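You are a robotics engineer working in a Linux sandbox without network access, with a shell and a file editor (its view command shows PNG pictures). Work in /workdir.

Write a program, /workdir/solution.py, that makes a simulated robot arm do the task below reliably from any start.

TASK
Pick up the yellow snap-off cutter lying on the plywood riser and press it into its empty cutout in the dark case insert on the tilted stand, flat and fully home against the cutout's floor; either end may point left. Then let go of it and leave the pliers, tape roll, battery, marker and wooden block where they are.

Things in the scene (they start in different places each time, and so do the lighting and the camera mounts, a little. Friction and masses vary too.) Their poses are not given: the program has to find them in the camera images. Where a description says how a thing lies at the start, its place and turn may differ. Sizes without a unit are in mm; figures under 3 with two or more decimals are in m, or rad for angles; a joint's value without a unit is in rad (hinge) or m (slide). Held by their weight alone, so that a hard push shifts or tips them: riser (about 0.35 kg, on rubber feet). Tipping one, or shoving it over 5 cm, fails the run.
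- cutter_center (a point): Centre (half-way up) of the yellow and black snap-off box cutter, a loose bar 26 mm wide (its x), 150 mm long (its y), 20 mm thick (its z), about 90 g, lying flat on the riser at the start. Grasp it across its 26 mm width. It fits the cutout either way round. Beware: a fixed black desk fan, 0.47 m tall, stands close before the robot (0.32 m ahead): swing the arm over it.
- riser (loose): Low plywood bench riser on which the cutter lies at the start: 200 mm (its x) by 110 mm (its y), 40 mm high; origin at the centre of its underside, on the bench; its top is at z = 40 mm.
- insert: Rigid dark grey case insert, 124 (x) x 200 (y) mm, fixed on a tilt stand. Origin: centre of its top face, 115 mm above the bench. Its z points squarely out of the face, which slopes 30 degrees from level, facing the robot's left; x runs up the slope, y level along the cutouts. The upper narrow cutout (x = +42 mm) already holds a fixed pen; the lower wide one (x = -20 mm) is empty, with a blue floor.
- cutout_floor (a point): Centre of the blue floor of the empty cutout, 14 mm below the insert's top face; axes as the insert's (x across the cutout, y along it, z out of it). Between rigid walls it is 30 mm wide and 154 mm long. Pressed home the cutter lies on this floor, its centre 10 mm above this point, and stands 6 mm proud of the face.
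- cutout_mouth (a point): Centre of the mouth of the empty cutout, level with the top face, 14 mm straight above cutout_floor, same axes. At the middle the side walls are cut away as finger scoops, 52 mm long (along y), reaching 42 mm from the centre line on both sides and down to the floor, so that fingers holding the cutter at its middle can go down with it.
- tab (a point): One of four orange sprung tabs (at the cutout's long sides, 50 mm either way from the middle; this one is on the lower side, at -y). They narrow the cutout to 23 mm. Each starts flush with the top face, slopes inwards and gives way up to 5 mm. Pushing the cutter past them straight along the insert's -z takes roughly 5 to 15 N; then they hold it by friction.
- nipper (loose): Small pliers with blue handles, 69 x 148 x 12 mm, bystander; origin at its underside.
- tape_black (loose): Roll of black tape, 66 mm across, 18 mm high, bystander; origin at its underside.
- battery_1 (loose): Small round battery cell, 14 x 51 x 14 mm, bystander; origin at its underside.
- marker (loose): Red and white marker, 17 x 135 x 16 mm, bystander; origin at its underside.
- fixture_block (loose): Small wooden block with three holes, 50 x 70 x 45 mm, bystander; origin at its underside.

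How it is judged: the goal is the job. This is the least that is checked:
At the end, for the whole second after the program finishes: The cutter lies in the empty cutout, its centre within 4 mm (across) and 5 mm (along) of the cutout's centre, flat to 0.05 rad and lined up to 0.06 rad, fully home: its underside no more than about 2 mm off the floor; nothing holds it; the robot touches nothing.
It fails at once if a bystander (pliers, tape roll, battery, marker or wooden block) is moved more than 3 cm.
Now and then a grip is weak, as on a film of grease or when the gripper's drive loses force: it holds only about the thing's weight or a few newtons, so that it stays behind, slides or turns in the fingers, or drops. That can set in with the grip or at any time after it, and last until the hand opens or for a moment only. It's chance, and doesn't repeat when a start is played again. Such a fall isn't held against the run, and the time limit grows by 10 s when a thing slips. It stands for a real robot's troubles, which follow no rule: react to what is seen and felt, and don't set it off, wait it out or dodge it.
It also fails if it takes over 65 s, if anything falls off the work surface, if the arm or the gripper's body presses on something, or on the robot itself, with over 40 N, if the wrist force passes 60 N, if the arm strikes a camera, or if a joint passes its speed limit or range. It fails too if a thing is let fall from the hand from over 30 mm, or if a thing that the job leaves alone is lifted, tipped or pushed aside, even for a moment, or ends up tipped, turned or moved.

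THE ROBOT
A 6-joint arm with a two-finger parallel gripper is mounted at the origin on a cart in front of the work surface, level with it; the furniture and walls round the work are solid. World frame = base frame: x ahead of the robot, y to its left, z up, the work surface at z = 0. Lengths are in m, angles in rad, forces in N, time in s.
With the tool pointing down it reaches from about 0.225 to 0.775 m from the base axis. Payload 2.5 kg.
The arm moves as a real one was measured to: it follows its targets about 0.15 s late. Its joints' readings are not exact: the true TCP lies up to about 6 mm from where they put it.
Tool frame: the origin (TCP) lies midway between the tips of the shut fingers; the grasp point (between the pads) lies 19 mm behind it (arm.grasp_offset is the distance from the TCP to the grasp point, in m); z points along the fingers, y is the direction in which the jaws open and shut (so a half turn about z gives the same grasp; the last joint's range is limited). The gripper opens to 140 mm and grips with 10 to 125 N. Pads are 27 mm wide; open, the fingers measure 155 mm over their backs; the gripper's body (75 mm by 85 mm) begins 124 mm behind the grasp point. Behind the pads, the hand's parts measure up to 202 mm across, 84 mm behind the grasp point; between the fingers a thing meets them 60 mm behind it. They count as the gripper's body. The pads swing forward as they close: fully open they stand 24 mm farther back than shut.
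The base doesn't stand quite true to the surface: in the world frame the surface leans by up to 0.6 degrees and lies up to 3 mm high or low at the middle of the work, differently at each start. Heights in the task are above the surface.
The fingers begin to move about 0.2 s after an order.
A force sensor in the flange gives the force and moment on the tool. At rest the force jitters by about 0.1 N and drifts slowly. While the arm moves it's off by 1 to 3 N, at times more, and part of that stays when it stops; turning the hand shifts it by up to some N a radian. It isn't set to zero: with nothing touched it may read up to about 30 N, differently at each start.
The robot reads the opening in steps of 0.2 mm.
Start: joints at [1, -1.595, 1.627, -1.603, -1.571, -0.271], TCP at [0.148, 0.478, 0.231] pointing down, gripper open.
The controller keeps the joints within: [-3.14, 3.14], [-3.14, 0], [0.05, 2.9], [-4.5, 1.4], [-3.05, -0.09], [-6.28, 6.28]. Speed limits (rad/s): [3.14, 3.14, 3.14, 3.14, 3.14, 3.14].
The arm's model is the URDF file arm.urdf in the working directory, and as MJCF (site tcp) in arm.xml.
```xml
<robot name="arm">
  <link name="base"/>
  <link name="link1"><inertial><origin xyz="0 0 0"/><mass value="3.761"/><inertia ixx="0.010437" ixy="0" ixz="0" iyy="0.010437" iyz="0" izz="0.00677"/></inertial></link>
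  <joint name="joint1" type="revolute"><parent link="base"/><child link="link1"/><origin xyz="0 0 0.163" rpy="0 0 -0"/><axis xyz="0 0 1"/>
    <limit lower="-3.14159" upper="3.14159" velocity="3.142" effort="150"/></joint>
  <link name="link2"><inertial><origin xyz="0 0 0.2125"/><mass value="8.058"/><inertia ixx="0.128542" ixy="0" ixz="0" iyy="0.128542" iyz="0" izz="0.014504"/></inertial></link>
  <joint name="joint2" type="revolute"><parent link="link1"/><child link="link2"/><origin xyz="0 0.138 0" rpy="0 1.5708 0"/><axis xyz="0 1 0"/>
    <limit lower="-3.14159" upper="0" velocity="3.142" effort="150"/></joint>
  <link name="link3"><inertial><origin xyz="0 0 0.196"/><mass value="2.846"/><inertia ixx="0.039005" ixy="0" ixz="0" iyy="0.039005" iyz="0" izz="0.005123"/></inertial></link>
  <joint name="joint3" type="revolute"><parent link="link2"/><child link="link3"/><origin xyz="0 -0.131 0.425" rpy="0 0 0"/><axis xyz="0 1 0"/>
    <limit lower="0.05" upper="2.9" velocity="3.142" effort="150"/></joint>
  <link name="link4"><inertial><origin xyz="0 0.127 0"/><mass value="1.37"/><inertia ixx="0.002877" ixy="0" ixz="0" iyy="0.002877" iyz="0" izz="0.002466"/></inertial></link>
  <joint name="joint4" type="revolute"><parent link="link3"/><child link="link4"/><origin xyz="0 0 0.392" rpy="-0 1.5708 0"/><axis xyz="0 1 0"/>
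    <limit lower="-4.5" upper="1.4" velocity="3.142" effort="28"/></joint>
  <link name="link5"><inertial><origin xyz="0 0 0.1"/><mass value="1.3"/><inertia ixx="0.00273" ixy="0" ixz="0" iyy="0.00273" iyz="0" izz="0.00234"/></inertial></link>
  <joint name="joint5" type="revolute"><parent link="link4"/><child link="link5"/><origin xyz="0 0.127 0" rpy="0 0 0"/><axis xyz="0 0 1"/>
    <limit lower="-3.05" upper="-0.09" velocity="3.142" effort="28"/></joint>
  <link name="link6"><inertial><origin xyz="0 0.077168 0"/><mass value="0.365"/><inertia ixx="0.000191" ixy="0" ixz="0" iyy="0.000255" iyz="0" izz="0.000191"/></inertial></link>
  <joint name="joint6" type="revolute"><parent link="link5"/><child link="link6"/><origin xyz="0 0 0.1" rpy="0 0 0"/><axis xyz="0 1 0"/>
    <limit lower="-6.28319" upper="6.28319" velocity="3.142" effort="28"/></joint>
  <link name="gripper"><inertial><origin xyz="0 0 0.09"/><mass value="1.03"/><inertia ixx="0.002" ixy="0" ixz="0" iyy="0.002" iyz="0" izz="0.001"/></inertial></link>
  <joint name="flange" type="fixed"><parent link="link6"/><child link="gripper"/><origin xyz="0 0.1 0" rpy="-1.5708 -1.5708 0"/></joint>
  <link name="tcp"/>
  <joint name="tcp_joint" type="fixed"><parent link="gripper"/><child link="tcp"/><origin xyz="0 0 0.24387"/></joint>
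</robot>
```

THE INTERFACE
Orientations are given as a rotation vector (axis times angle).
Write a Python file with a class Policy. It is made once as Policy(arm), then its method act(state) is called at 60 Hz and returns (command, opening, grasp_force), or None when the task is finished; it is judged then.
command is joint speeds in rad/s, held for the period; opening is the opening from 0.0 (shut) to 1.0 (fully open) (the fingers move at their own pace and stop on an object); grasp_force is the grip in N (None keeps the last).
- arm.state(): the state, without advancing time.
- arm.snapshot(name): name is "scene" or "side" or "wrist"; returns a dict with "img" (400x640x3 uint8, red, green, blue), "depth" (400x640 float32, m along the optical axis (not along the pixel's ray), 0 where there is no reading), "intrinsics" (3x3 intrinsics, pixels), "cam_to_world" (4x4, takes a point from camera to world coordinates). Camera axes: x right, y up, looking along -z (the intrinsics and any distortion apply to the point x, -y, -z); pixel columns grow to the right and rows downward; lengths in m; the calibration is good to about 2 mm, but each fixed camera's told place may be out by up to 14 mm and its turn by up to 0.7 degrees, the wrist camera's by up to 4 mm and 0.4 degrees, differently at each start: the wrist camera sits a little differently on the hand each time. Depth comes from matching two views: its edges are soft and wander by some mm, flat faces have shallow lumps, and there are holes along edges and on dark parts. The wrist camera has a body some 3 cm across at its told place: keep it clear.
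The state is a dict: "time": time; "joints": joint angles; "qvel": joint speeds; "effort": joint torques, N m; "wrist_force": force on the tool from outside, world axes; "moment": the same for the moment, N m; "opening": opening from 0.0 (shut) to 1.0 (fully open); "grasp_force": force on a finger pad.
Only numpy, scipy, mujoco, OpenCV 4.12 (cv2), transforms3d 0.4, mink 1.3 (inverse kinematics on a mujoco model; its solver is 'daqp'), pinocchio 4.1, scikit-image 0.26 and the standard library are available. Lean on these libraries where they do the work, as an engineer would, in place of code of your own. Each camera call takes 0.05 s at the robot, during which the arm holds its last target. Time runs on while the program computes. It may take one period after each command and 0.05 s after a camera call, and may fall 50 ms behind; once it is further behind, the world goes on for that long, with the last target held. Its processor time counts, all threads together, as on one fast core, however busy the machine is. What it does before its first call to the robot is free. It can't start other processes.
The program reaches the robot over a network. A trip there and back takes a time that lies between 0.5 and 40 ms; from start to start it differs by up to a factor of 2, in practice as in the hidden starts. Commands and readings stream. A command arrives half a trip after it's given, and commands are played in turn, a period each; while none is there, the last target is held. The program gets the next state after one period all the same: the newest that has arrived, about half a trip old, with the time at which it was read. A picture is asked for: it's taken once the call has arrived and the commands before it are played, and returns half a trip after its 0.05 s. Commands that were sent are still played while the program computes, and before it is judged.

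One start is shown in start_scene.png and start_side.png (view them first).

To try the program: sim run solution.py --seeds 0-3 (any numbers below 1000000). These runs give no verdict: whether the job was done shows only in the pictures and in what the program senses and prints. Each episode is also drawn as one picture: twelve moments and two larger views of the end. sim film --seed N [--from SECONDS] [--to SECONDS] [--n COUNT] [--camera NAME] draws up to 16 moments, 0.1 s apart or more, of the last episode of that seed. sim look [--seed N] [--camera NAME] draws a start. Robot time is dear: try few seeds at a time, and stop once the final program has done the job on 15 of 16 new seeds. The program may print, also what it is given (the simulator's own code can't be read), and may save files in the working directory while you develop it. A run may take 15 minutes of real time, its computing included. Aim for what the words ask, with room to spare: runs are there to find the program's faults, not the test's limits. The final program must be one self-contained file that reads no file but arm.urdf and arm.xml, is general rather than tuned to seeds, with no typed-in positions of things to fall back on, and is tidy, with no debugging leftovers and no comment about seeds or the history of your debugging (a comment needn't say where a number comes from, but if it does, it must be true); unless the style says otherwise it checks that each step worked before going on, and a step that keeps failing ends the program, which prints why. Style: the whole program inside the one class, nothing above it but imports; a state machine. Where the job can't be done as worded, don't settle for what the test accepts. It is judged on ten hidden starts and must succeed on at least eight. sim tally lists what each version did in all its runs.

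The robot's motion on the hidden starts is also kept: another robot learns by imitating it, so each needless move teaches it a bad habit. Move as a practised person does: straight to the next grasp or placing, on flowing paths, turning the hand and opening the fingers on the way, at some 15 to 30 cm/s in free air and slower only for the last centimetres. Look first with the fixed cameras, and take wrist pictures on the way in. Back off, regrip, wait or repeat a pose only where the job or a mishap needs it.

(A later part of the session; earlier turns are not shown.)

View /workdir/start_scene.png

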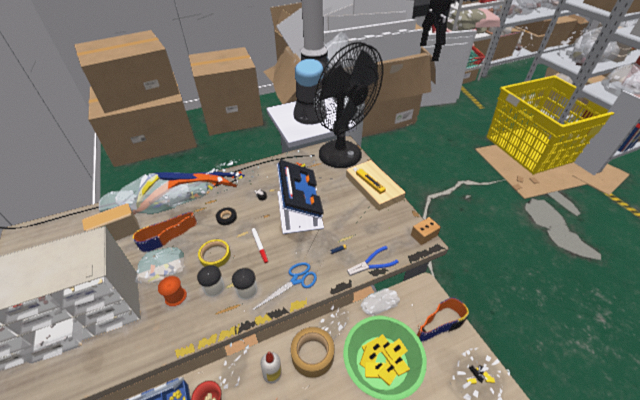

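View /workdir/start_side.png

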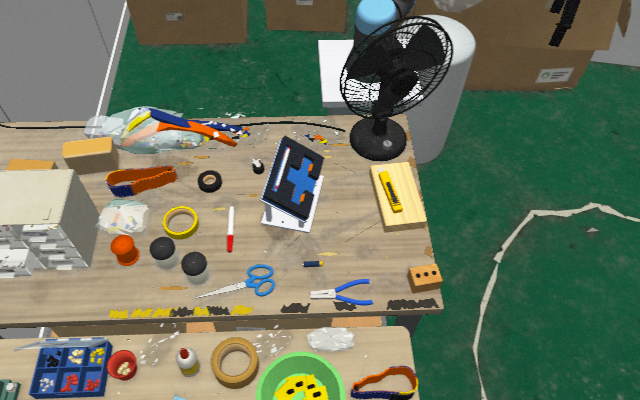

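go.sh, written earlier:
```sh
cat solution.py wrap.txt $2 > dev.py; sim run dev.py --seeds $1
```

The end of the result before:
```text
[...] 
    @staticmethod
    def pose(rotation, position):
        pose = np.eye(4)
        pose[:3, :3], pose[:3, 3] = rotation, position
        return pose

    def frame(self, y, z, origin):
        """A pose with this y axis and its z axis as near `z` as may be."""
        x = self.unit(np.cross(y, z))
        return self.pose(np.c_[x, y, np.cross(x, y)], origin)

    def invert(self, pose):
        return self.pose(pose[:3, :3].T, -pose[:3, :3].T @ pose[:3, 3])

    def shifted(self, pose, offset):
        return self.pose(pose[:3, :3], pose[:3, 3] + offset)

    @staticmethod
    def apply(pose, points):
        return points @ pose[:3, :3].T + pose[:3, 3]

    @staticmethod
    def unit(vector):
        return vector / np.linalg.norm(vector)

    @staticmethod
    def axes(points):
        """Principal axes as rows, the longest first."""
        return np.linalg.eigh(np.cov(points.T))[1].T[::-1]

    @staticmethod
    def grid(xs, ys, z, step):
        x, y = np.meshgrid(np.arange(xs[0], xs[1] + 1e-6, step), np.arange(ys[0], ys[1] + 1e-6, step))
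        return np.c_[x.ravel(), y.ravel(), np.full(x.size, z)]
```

```bash
cd /workdir && md5sum solution.py && sim run solution.py --seeds 300-307 2>&1 | tail -60
```

```bash
cd /workdir && sed -n 310,640p solution.py
```

```text
40c1300a850baf7b9ac426bc7a2e2410  solution.py
seed 300: ran (11.78 s)
  peaks (forces smoothed over 0.04 s; joint_speed as a share of its limit): {'wrist_N': 30.72, 'joint_speed': 0.22}
  printed:
    Done: the cutter is home, stripe up, -0.5 mm across, 0.5 mm along, 0.2 mm up, 0.005 rad off flat.
seed 301: ran (4.63 s, 0.05 s of it while the program computed)
  peaks (forces smoothed over 0.04 s; joint_speed as a share of its limit): {'wrist_N': 1.16, 'joint_speed': 0.22}
  printed:
    Giving up: the fan or the insert is in the way of every grasp.
seed 302: ran (11.43 s)
  peaks (forces smoothed over 0.04 s; joint_speed as a share of its limit): {'wrist_N': 31.27, 'joint_speed': 0.21}
  printed:
    Done: the cutter is home, stripe up, -0.4 mm across, -0.3 mm along, 0.1 mm up, 0.004 rad off flat.
seed 303: ran (11.32 s)
  peaks (forces smoothed over 0.04 s; joint_speed as a share of its limit): {'wrist_N': 30.13, 'joint_speed': 0.23}
  printed:
    Done: the cutter is home, stripe up, -0.4 mm across, 1.3 mm along, 0.2 mm up, 0.014 rad off flat.
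seed 304: ran (11.43 s)
  peaks (forces smoothed over 0.04 s; joint_speed as a share of its limit): {'wrist_N': 28.3, 'joint_speed': 0.2}
  printed:
    Done: the cutter is home, stripe up, -0.5 mm across, 0.7 mm along, 0.1 mm up, 0.011 rad off flat.
seed 305: ran (11.55 s)
  peaks (forces smoothed over 0.04 s; joint_speed as a share of its limit): {'wrist_N': 30.42, 'joint_speed': 0.22}
  printed:
    Done: the cutter is home, stripe up, -0.5 mm across, 0.2 mm along, 0.1 mm up, 0.003 rad off flat.
seed 306: ran (11.02 s)
  peaks (forces smoothed over 0.04 s; joint_speed as a share of its limit): {'wrist_N': 29.02, 'joint_speed': 0.21}
  printed:
    Done: the cutter is home, stripe up, -0.5 mm across, 0.5 mm along, 0.1 mm up, 0.008 rad off flat.
seed 307: ran (10.96 s, 0.06 s of it while the program computed)
  peaks (forces smoothed over 0.04 s; joint_speed as a share of its limit): {'wrist_N': 28.65, 'joint_speed': 0.28}
  printed:
    Done: the cutter is home, stripe up, -0.2 mm across, 0.7 mm along, 0.1 mm up, 0.011 rad off flat.
seed 300 drawn, picture: /workdir/pics/film_75_300.png
seed 301 drawn, picture: /workdir/pics/film_75_301.png
seed 302 drawn, picture: /workdir/pics/film_75_302.png
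seed 303 drawn, picture: /workdir/pics/film_75_303.png
seed 304 drawn, picture: /workdir/pics/film_75_304.png
seed 305 drawn, picture: /workdir/pics/film_75_305.png
seed 306 drawn, picture: /workdir/pics/film_75_306.png
seed 307 drawn, picture: /workdir/pics/film_75_307.png
8 run
```

```text
        away = -self.stripe_side(view, view["tool"] @ self.in_hand) * self.rest[:3, 0]
        off_middle = self.invert(self.in_hand)[1, 3] * self.rest[:3, 1]
        edge = self.shifted(self.target, (self.OPEN - self.THICKNESS) / 2 * away - off_middle + 0.008 * self.UP)
        over = self.shifted(edge, 0.026 * away + 0.007 * self.UP)
        yield from self.follow(self.path(edge), self.SLOW, self.SLOW)
        yield from self.follow(self.path(over, [edge[:3, 3] + 0.009 * away + 0.006 * self.UP]), self.SLOW)
        return self.search

    def search(self):
        """Opens the hand, raises it, finds the cutter wherever it lies and moves over it."""
        yield from self.open_fingers()
        yield from self.back_off()
        rise = self.cutter[2, 3] + self.STANDOFF - self.target[2, 3]
        yield from self.follow(self.path(self.shifted(self.target, max(rise, 0.03) * self.UP)), self.NEAR)
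        yield from self.wait(self.LAG)
        for camera in ("wrist", "side", "scene"):
            cutter = self.spot_cutter(self.take(camera))
            if cutter is not None:
                break
        else:
            return self.retry("the cutter is not in sight", self.search)
        self.cutter = cutter
        if self.over_insert(cutter):
            self.cutter = self.frame(cutter[:3, 1], self.cutout[:3, 2], cutter[:3, 3])
        self.gap = self.OPEN
        goal = self.shifted(self.choose_grasp()[0], self.STANDOFF * self.UP)
        yield from self.follow(self.path(goal), self.FAST, self.SLOW)
        return self.reach

    # ------------------------------------------------------------------ checks

    def holding(self):
        """Whether the fingers stand the cutter's size apart, less what a hard grip bends them."""
        width = self.THICKNESS if self.on_side else self.WIDTH
        return -0.007 < self.state["opening"] * self.STROKE - width < 0.002

    def slack(self):
        return self.state["grasp_force"] < 0.5 * self.GRIP

    def hold_fits(self):
        """Whether the fingers, as they hold the cutter, go into the scoops and stay off the floor."""
        hand = self.invert(self.in_hand)
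        tip = hand[2, 3] + (self.THICKNESS - abs(hand[2, 0]) * self.PAD_WIDTH - abs(hand[2, 1]) * self.WIDTH) / 2
        return (abs(hand[1, 3]) < 0.008 and -0.002 < tip < self.BODY_TOP + self.THICKNESS / 2
                and self.clearance([self.hand_for(-self.CUTOUT_DEPTH)]) > self.BLOCKED)

    def see_in_cutout(self, view, cutter):
        """Keeps the cutter's pose, with the cutout's from the same picture if it can be seen."""
        cutout = self.measure_cutout(view, self.cutout)
        self.cutter, self.cutout = cutter, self.cutout if cutout is None else cutout

    def over_insert(self, pose):
        """Whether a pose lies on or above the insert's face."""
        x, y, z = self.apply(self.invert(self.cutout), pose[:3, 3])
        return -0.05 < x < 0.09 and abs(y) < 0.1 and z > -0.02

    def lie(self):
        """The cutter's pose in the cutout's frame."""
        return self.invert(self.cutout) @ self.cutter

    def height(self):
        """How far the middle of the cutter's underside is off the cutout's floor."""
        return self.lie()[2, 3] - self.THICKNESS / 2 + self.CUTOUT_DEPTH

    def in_mouth(self, both_ends=True):
        """Whether the cutter lies between the cutout's walls, home or not."""
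        lie = self.lie()
        tilt = abs(lie[2, 1]) * self.LENGTH / 2
        end = self.height() + (tilt if both_ends else -tilt)
        return (abs(lie[0, 3]) < 0.004 and abs(lie[1, 3]) < 0.005 and abs(lie[0, 1]) < 0.05
                and end < self.CUTOUT_DEPTH - 0.001)

    def is_home(self):
        """Whether the cutter lies flat on the cutout's floor."""
        lie = self.lie()
        return self.in_mouth() and self.height() < 0.0012 and abs(lie[2, 1]) < 0.02 and abs(lie[2, 0]) < 0.045

    def tare(self):
        """Takes the present wrist force as zero; for when the hand touches nothing."""
        self.zero = np.array(self.state["wrist_force"])

    def touching(self, direction, force):
        """A test for a push of `force` on the hand along `direction`, or a harder one from anywhere."""
        def test():
            push = self.state["wrist_force"] - self.zero
            return push @ direction > force or np.linalg.norm(push) > force + self.TOUCH
        return test

    # ------------------------------------------------------------------ planning

    def build_model(self):
        """The arm with rough solids round its links, and the fan and insert as obstacles."""
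        spec = mujoco.MjSpec.from_file("arm.xml")
        kind = mujoco.mjtGeom
        links = [spec.body(body).add_geom(type=kind.mjGEOM_CAPSULE, fromto=ends, size=[radius, 0, 0])
                 for body, ends, radius in (
                     ("link2", [0, 0, 0, 0, 0, 0.4], 0.07),
                     ("link3", [0, 0.02, 0, 0, 0.14, 0], 0.078),
                     ("link3", [0, 0, 0, 0, 0, 0.392], 0.038),
                     ("link4", [0, -0.02, 0, 0, 0.12, 0], 0.04),
                     ("link5", [0, 0, -0.01, 0, 0, 0.11], 0.04),
                     ("link6", [0, -0.02, 0, 0, 0.1, 0], 0.04),
                     ("gripper", [0, 0, 0, 0, 0, 0.09], 0.045),
                     ("gripper", [0.07, -0.03, 0.02, 0.07, 0.03, 0.02], 0.02),
                     ("gripper", [0, -0.055, 0.145, 0, 0.055, 0.145], 0.025))]
        fingers = spec.body("gripper").add_geom(type=kind.mjGEOM_BOX, pos=[0, 0, 0.207], size=[0.0135, 0.034, 0.035])
        fan = spec.worldbody.add_body(mocap=True)
        cage = [fan.add_geom(type=kind.mjGEOM_CYLINDER, fromto=[back, 0, 0, front, 0, 0], size=[radius, 0, 0])
                for back, front, radius in ((-0.02, 0.02, self.FAN_RADIUS), (-0.045, 0.045, 0.1), (-0.11, 0.06, 0.05))]
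        insert = spec.worldbody.add_body(mocap=True).add_geom(
            type=kind.mjGEOM_BOX, pos=[0.02, 0, -0.015], size=[0.062, 0.1, 0.015])
        model = spec.compile()
        self.pairs = [(a.id, b.id) for a in links for b in cage + [insert]] + [(fingers.id, b.id) for b in cage]
        self.robot = mink.Configuration(model)
        self.task = mink.FrameTask("tcp", "site", position_cost=1.0, orientation_cost=0.3, lm_damping=1.0)
        self.limits = [mink.ConfigurationLimit(model)]

    def forward(self, joints):
        self.robot.update(joints)
        return self.robot.get_transform_frame_to_world("tcp", "site").as_matrix()

    def tool(self):
        return self.forward(np.array(self.state["joints"]))

    def inverse(self, pose, joints):
        """Joint angles for a tool pose, sought from `joints`; None if it is out of reach."""
        self.robot.update(joints)
        self.task.set_target(mink.SE3.from_matrix(pose))
        for _ in range(30):
            self.robot.integrate_inplace(mink.solve_ik(self.robot, [self.task], 1.0, "daqp", limits=self.limits), 1.0)
            if np.abs(self.task.compute_error(self.robot)).max() < 1e-4:
                return self.robot.q
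        return None

    def clearance(self, poses):
        """The least distance from the arm to the fan and the insert over some tool poses."""
        model, data = self.robot.model, self.robot.data
        for i, obstacle in enumerate((self.fan, self.cutout)):
            data.mocap_pos[i] = obstacle[:3, 3]
            mujoco.mju_mat2Quat(data.mocap_quat[i], obstacle[:3, :3].ravel())
        joints, least = self.joints, np.inf
        for pose in poses:
            joints = self.inverse(pose, joints)
            if joints is None:
                return -np.inf
            least = min(least, *(mujoco.mj_geomDistance(model, data, a, b, 0.1, None) for a, b in self.pairs))
        return least

    def hand_on_cutter(self, pitch, roll=0.0):
        """The tool's pose on the cutter, leaning by `pitch` along it and by `roll` across it."""
        lean = Rotation.from_euler("xy", [-pitch, roll]).as_matrix()
        corner = abs(np.sin(pitch)) * self.PAD_WIDTH / 2 + abs(np.sin(roll)) * self.WIDTH / 2
        return self.pose(lean @ [[0, 1, 0], [1, 0, 0], [0, 0, -1]], [0, 0, self.TIP_GAP + corner - self.THICKNESS / 2])

    def hand_for(self, height, in_hand=None):
        """The tool pose that holds the cutter's underside `height` above the cutout's mouth."""
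        cutter = self.shifted(self.cutout, (height + self.THICKNESS / 2) * self.cutout[:3, 2])
        return cutter @ self.invert(self.in_hand if in_hand is None else in_hand)

    def choose_grasp(self, along=0.0):
        """The grasp that leaves most room both here and where the cutter is to go, and that room.

        The hand rolls only if it must: the cutter then sits askew in the pads and may settle later.
        """
        cutter = self.shifted(self.cutter, along * self.cutter[:3, 1])
        home = self.shifted(self.cutout, (self.THICKNESS / 2 - self.CUTOUT_DEPTH) * self.cutout[:3, 2])
        place = self.shifted(self.rest, along * self.rest[:3, 1]) if self.on_side or along else home
        pitches = np.radians(np.arange(8, 30, 3))
        placed = [self.clearance([place @ self.hand_on_cutter(pitch)]) for pitch in pitches]
        options = []
        for roll in np.radians([0, 5, 10, -5, -10]):
            for pitch, room in zip(pitches, placed):
                grasp = cutter @ self.hand_on_cutter(pitch, roll)
                room = min(room, self.clearance([grasp]))
                options.append((min(room, self.ROOMY) - 0.02 * abs(roll) - 0.005 * pitch, grasp, room))
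            _, grasp, room = max(options, key=lambda option: option[0])
            if room > self.TIGHT or room == max(placed):
                break
        return grasp, room

    def free_spot(self, view):
        """How far from its middle to grasp the cutter so that the fingers have room on both sides."""
        points = self.apply(self.invert(self.cutter), self.cloud(view, view["depth"] < 0.5)[0])
        aside = np.abs(points[:, 0])
        beside = points[(aside > 0.018) & (aside < self.RELEASE / 2 + 0.009)
                        & (points[:, 2] > -0.002) & (points[:, 2] < 0.075)]
        return min((0.0, 0.02, -0.02, 0.04, -0.04), key=lambda y: np.sum(np.abs(beside[:, 1] - y) < 0.02) // 40)

    # ------------------------------------------------------------------ motion

    def path(self, goal, via=()):
        """A Bezier curve of poses over 0..1 from the present target; the turn ends early."""
        start = self.target
        curve = BPoly(np.array([start[:3, 3], *via, goal[:3, 3]])[:, None], [0, 1])
        turn = Rotation.from_matrix(start[:3, :3].T @ goal[:3, :3]).as_rotvec()

        def at(u):
            share = min(u / 0.9, 1.0)
            return self.pose(start[:3, :3] @ cv2.Rodrigues(turn * share ** 2 * (3 - 2 * share))[0], curve(u))
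        return at

    def arc(self, goal, normal):
        """A path that leaves upwards and comes down to `goal` along `normal`."""
        start, end = self.target[:3, 3], goal[:3, 3]
        rise = max(end[2] - start[2], 0) + 0.1 * np.linalg.norm(end - start)
        return self.path(goal, [start + rise * self.UP, end + 0.15 * np.linalg.norm(end - start) * normal])

    def follow(self, path, speed, end_speed=0.0, stop=None):
        """Runs along a path, keeping the speed it came with. Returns True if `stop` ended it."""
        grid = np.linspace(0, 1, 41)
        poses = np.array([path(u) for u in grid])
        moves = np.linalg.norm(np.diff(poses[:, :3, 3], axis=0), axis=1)
        turns = np.linalg.norm(np.diff(poses[:, :3, :3], axis=0), axis=(1, 2)) / np.sqrt(2)
        distance = np.r_[0, np.cumsum(np.hypot(moves, 0.2 * turns))]
        done, stopping = 0.0, False
        while done < distance[-1]:
            stopping = stopping or (stop is not None and stop())
            if stopping:
                self.speed -= self.BRAKING * self.DT
                if self.speed <= 0:
                    break
            else:
                arriving = np.sqrt(end_speed ** 2 + 2 * self.ACCELERATION * (distance[-1] - done))
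                self.speed = min(speed, arriving, self.speed + self.ACCELERATION * self.DT)
            done += self.speed * self.DT
            yield self.step_to(path(np.interp(done, distance, grid)))
        self.speed = 0.0 if stopping else end_speed
        return stopping

    def bring(self, path, speed, end_speed=0.0, stop=None):
        """Like `follow`, with the cutter in hand: it also stops if the cutter is lost."""
        return (yield from self.follow(path, speed, end_speed,
                                       lambda: not self.holding() or (stop is not None and stop())))

    def step_to(self, pose):
        """The joint speeds that take the target to `pose` in one period."""
        joints = self.inverse(pose, self.joints)
        speeds = np.zeros(6) if joints is None else (joints - self.joints) / self.DT
        speeds /= max(1.0, np.abs(speeds).max() / 2.0)
        self.joints = self.joints + speeds * self.DT
        self.target = self.forward(self.joints)
        return speeds

    def wait(self, seconds, until=None):
        self.speed = 0.0
        end = self.state["time"] + seconds
        while self.state["time"] < end and not (until and until()):
            yield np.zeros(6)

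    def back_off(self):
        """Draws the hand squarely off the insert's face, or straight up from the bench past the riser."""
        if self.over_insert(self.target):
            way = self.cutout[:3, 2]
            rise = self.HOVER + self.TIP_GAP - (self.invert(self.cutout) @ self.target)[2, 3]
        elif self.rest is not None and self.target[2, 3] < self.rest[2, 3] - 0.015:
            way, rise = self.UP, self.rest[2, 3] + 0.03 - self.target[2, 3]
        else:
            return
        if rise > 0:
            yield from self.follow(self.path(self.shifted(self.target, rise * way)), self.NEAR, self.SLOW)

    def open_fingers(self, gap=RELEASE):
        """Opens a little, and takes any push off the arm so that it does not spring forward."""
        self.gap = gap
        yield from self.follow(self.path(self.tool()), self.SLOW)
        yield from self.wait(1.0, until=lambda: self.state["opening"] * self.STROKE > gap - 0.008)

    # ------------------------------------------------------------------ seeing

    def take(self, camera):
        return self.prepare(self.arm.snapshot(camera))

    def prepare(self, shot):
        """A picture with its colour masks; its camera frame has y down and z ahead."""
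        rgb, depth = shot["img"], shot["depth"]
        red, green, blue = cv2.split(rgb)
        least = cv2.min(cv2.min(red, green), blue)
        chroma = cv2.max(cv2.max(red, green), blue) - least
        # Glare lifts the darkest colours around it; taking that off restores the saturation.
        glare = np.minimum(cv2.erode(cv2.blur(least, (3, 3)), np.ones((121, 121))), 60)
        hsv = cv2.cvtColor(cv2.subtract(rgb, cv2.merge([glare] * 3)), cv2.COLOR_RGB2HSV)
        value = hsv[..., 2]
        return {"rgb": rgb, "depth": depth, "K": shot["intrinsics"],
                "camera": shot["cam_to_world"] @ np.diag([1.0, -1, -1, 1]),
                "tool": shot["cam_to_world"] @ self.invert(self.mount),
                "nearest": cv2.erode(np.where(depth > 0, depth, 9).astype(np.float32), np.ones((7, 7))),
                "yellow": (cv2.inRange(hsv, (20, 180, 0), (34, 255, 255)) > 0) & (chroma > 60),
                "blue": (cv2.subtract(blue, red) > 45) & (cv2.subtract(blue, green) > 20),
                "black": value < 80,
                "dark": (chroma < 36) & (value < 150),
                "steel": (chroma < 36) & (value > 100)}

    def cloud(self, view, mask):
        """The world points of the masked pixels that have a depth, with their rows and columns."""
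        rows, cols = np.nonzero(mask & (view["depth"] > 0))
        points = self.rays(view, np.c_[cols, rows]) * view["depth"][rows, cols, None]
        return self.apply(view["camera"], points), rows, cols

    def blobs(self, view, colour, low, high):
        """The point clouds of one colour's patches within reach and between two heights, largest first."""
        points, rows, cols = self.cloud(view, view[colour])
        keep = ((points[:, 2] > low) & (points[:, 2] < high) & (points[:, 0] > 0.2)
                & (np.linalg.norm(points[:, :2], axis=1) < 0.8))
        points, rows, cols = points[keep], rows[keep], cols[keep]
        mask = np.zeros(view["depth"].shape, np.uint8)
        mask[rows, cols] = 1
        labels = cv2.connectedComponents(cv2.dilate(mask, np.ones((3, 3))))[1][rows, cols]
        # Depth is smeared next to anything nearer, such as a finger.
        sharp = view["nearest"][rows, cols] > 0.97 * view["depth"][rows, cols]
        points, labels = points[sharp], labels[sharp]
        counts = np.bincount(labels)
        return [points[labels == label] for label in np.argsort(-counts)[:8] if counts[label] > 40]

    def spot_fan(self, view):
        """The fan's head, from its blades: x is its axis."""
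        points = self.cloud(view, view["black"])[0]
        points = points[(points[:, 2] > 0.18) & (points[:, 2] < self.FAN_TOP)
                        & (np.hypot(points[:, 0] - self.FAN_AHEAD, points[:, 1]) < 0.2)]
        if len(points) < 200:
            return None
        for _ in range(3):
            centre = np.median(points, axis=0)
            across = self.axes(points * [1, 1, 0])[0]
            points = points[np.abs((points - centre) @ np.cross(across, self.UP)) < 0.05]
        pose = self.frame(across * np.sign(across[1]), self.UP, centre)
        pose[2, 3] = self.FAN_HUB_HEIGHT
        return self.shifted(pose, -0.006 * pose[:3, 0] * np.sign(pose[0, 0]))    # the cameras see only its front

    def spot_cutout(self, view):
        """The cutout's rough pose: a blue patch in a dark face of the right size."""
        dark = self.cloud(view, view["dark"])[0]
```

View /workdir/pics/film_75_301.png

```bash
cd /workdir && cat go.sh; cat inc.txt | head -80; echo ------; cat mc.py; echo -----; cat links.py; ls
```

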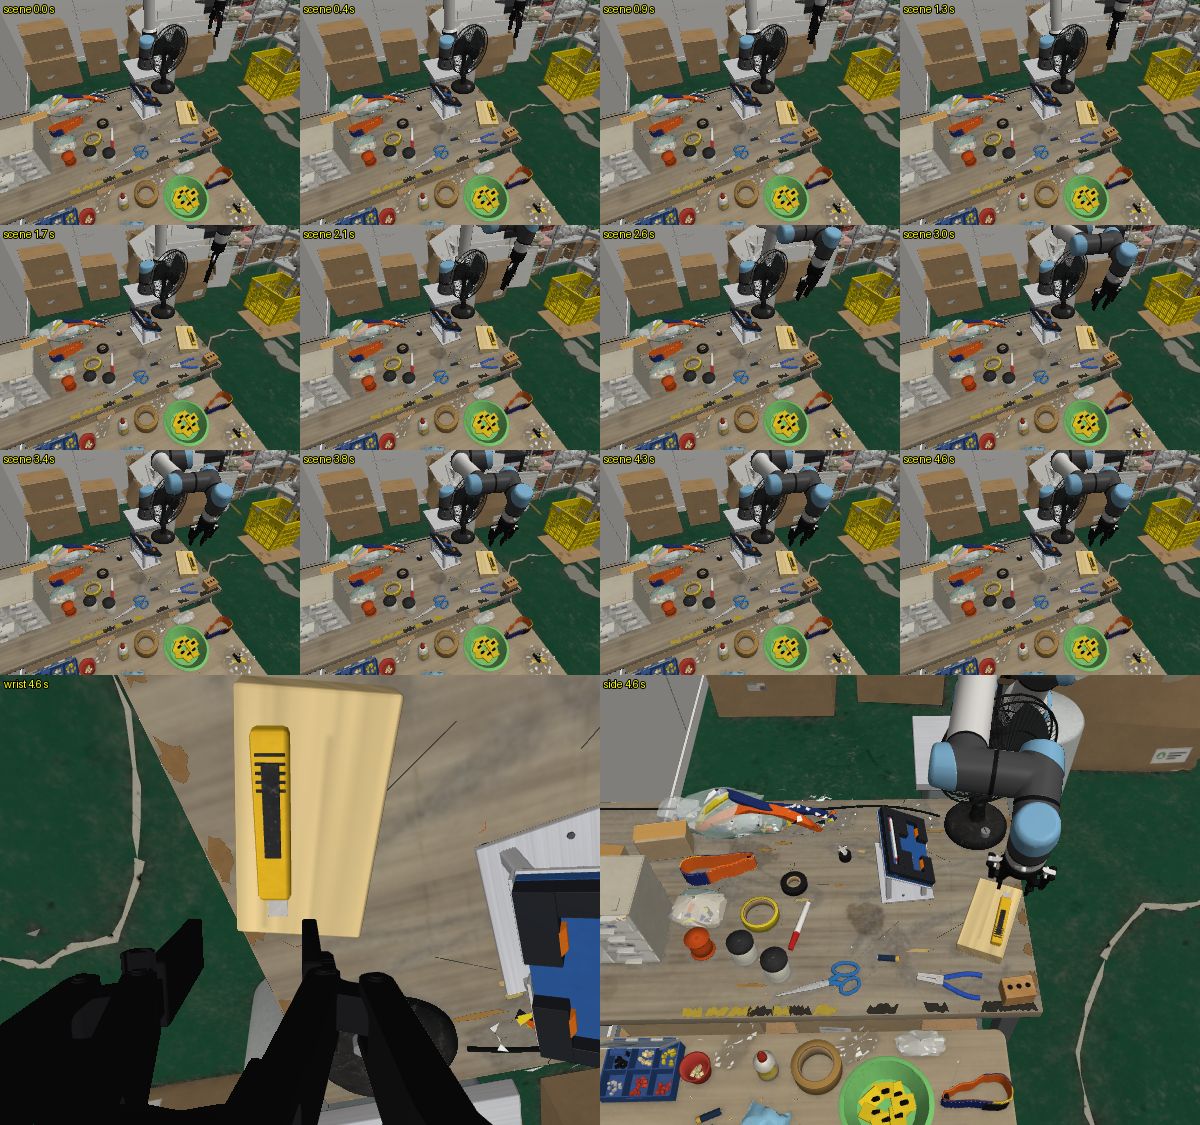

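```text
cat solution.py wrap.txt $2 > dev.py; sim run dev.py --seeds $1

_B3 = Policy
class Policy(_B3):
    def act(s, st):
        r=super().act(st)
        if r is not None and s.last=='press':
            with open(f'data/t{s.tag}.txt','a') as f: f.write(repr([st['time'],*map(float,st['joints']),*map(float,s.joints),*map(float,st['effort']),*map(float,st['wrist_force'])])+'\n')
            if not hasattr(s,'dumped'):
                s.dumped=1;_pk.dump(dict(log=s.log,shots=s.shots,fan=s.fan,cutout=s.cutout,cutter=s.cutter),open(f'data/r{s.tag}.pkl','wb'))
        return r
------
import mujoco,sys,importlib,numpy as np
from scipy.spatial.transform import Rotation as R
import solution,v2
def run(P,bias):
    p=P(None);t=solution.Policy(None);t.robot.model.geom_size[0,0]=.064;t.robot.model.geom_size[1,0]=.076
    rng=np.random.default_rng(0);q=np.array([-.3,-1.3,1.7,-2,-1.57,-.3]);p.joints=t.joints=q;O=[]
    F=lambda yaw,n,o:p.frame(np.array([np.cos(yaw),np.sin(yaw),0]),n,o)
    for i in range(500):
        y=rng.uniform(-.3,.11);c=F(y,R.from_euler('z',y).apply([0,.5,.866]),[rng.uniform(.44,.61),rng.uniform(-.32,-.18),.105])
        k=F(rng.uniform(-.42,.42),p.UP,[rng.uniform(.5,.62),rng.uniform(-.1,.01),.05])
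        e=rng.normal(0,.0055,2)
        if k[1,3]-c[1,3]<.14:continue
        p.cutout=t.cutout=c;p.cutter=p.rest=k;t.fan=F(.31+np.pi/2,p.UP,[.35,0,.288]);p.fan=F(.27+np.pi/2,p.UP,[.35+bias+e[0],e[1],.288])
        g,room=p.choose_grasp();h=p.invert(k)@g;t.in_hand=p.invert(h);pl=t.hand_for(-.016)
        out=[]
        for X in(g,pl):
            t.clearance([X]);m,D=t.robot.model,t.robot.data
            out+=[min(mujoco.mj_geomDistance(m,D,a,b,.1,None) for a in A for b in(10,11,12)) for A in((0,1),(2,3,4,5))]
        O.append([*out,room,np.degrees(np.arcsin(-h[0,2])),*k[:2,3],*c[:2,3]])
    O=np.array(O);print(len(O),'frac<0 (pick upper,pick fore,place upper,place fore)',(O[:,:4]<0).mean(0).round(3),'<5mm',(O[:,:4]<.005).mean(0).round(3),'min',O[:,:4].min(0).round(3),'blocked',(O[:,4]<-.008).mean().round(3),'roll',np.unique(O[:,5].round(),return_counts=True))
    return O
np.set_printoptions(suppress=True,precision=3,linewidth=160)
run(v2.Policy,.006);O=run(solution.Policy,0);print(O[np.argsort(O[:,:4].min(1))[:10]])
-----
import glob,mujoco
from off import *
p=Policy(None);m,D=p.robot.model,p.robot.data
m0=mujoco.MjModel.from_xml_path('arm.xml');D0=mujoco.MjData(m0)
true=p.frame(np.array([-np.sin(.31),np.cos(.31),0]),p.UP,[.35,0,.288])
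for f in sorted(glob.glob('data/r*.pkl')):
    r=pickle.load(open(f,'rb'));p.cutout=r['cutout'];p.fan=true;p.joints=r['log'][0][0]['joints'];p.clearance([p.forward(p.joints)])
    C=[];R=[]
    for st,q,n in r['log']:
        p.forward(st['joints']);C.append([min(mujoco.mj_geomDistance(m,D,a,b,.1,None) for b in(10,11,12)) for a in range(5)])
        D0.qpos[:]=st['joints'];mujoco.mj_forward(m0,D0);J=np.zeros((3,6));mujoco.mj_jacSite(m0,D0,J,None,0)
        R.append(st['effort']-D0.qfrc_bias)
    C=np.array(C)*1e3;R=np.array(R);o=''
    for l in(0,2):
        k=C[:,l].argmin();p.forward(r['log'][k][0]['joints']);ft=np.zeros(6);mujoco.mj_geomDistance(m,D,l,10,.1,ft)
        o+=f" | {r['log'][k][2]:9}{ft[3:].round(2)} {R[max(k-4,0):k+1,:3].mean(0).round(0)}"
    print(f[6:11],C.min(0).round(0),'est',(r['fan'][:2,3]*1e3).round(),o)
    if '42957' in f:
        for k in range(len(C)-90,len(C),6):print('     ',round(r['log'][k][0]['time'],2),C[k].round(1),R[k,:3].round(1))
a.png
allshots.py
ana.py
arm.urdf
arm.xml
b.png
c.png
data
dev.py
ed.py
fan.py
fan2.py
geo.py
go.sh
grab.py
inc.txt
inj.txt
kin.py
kin2.py
links.py
mc.py
mksurvey.py
o.txt
off.py
pics
regress.py
res.py
res2.py
roll.py
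rough.py
solution.py
start_scene.png
start_side.png
survey.py
v1.py
v2.py
viz.py
wrap.txt
z.py
```

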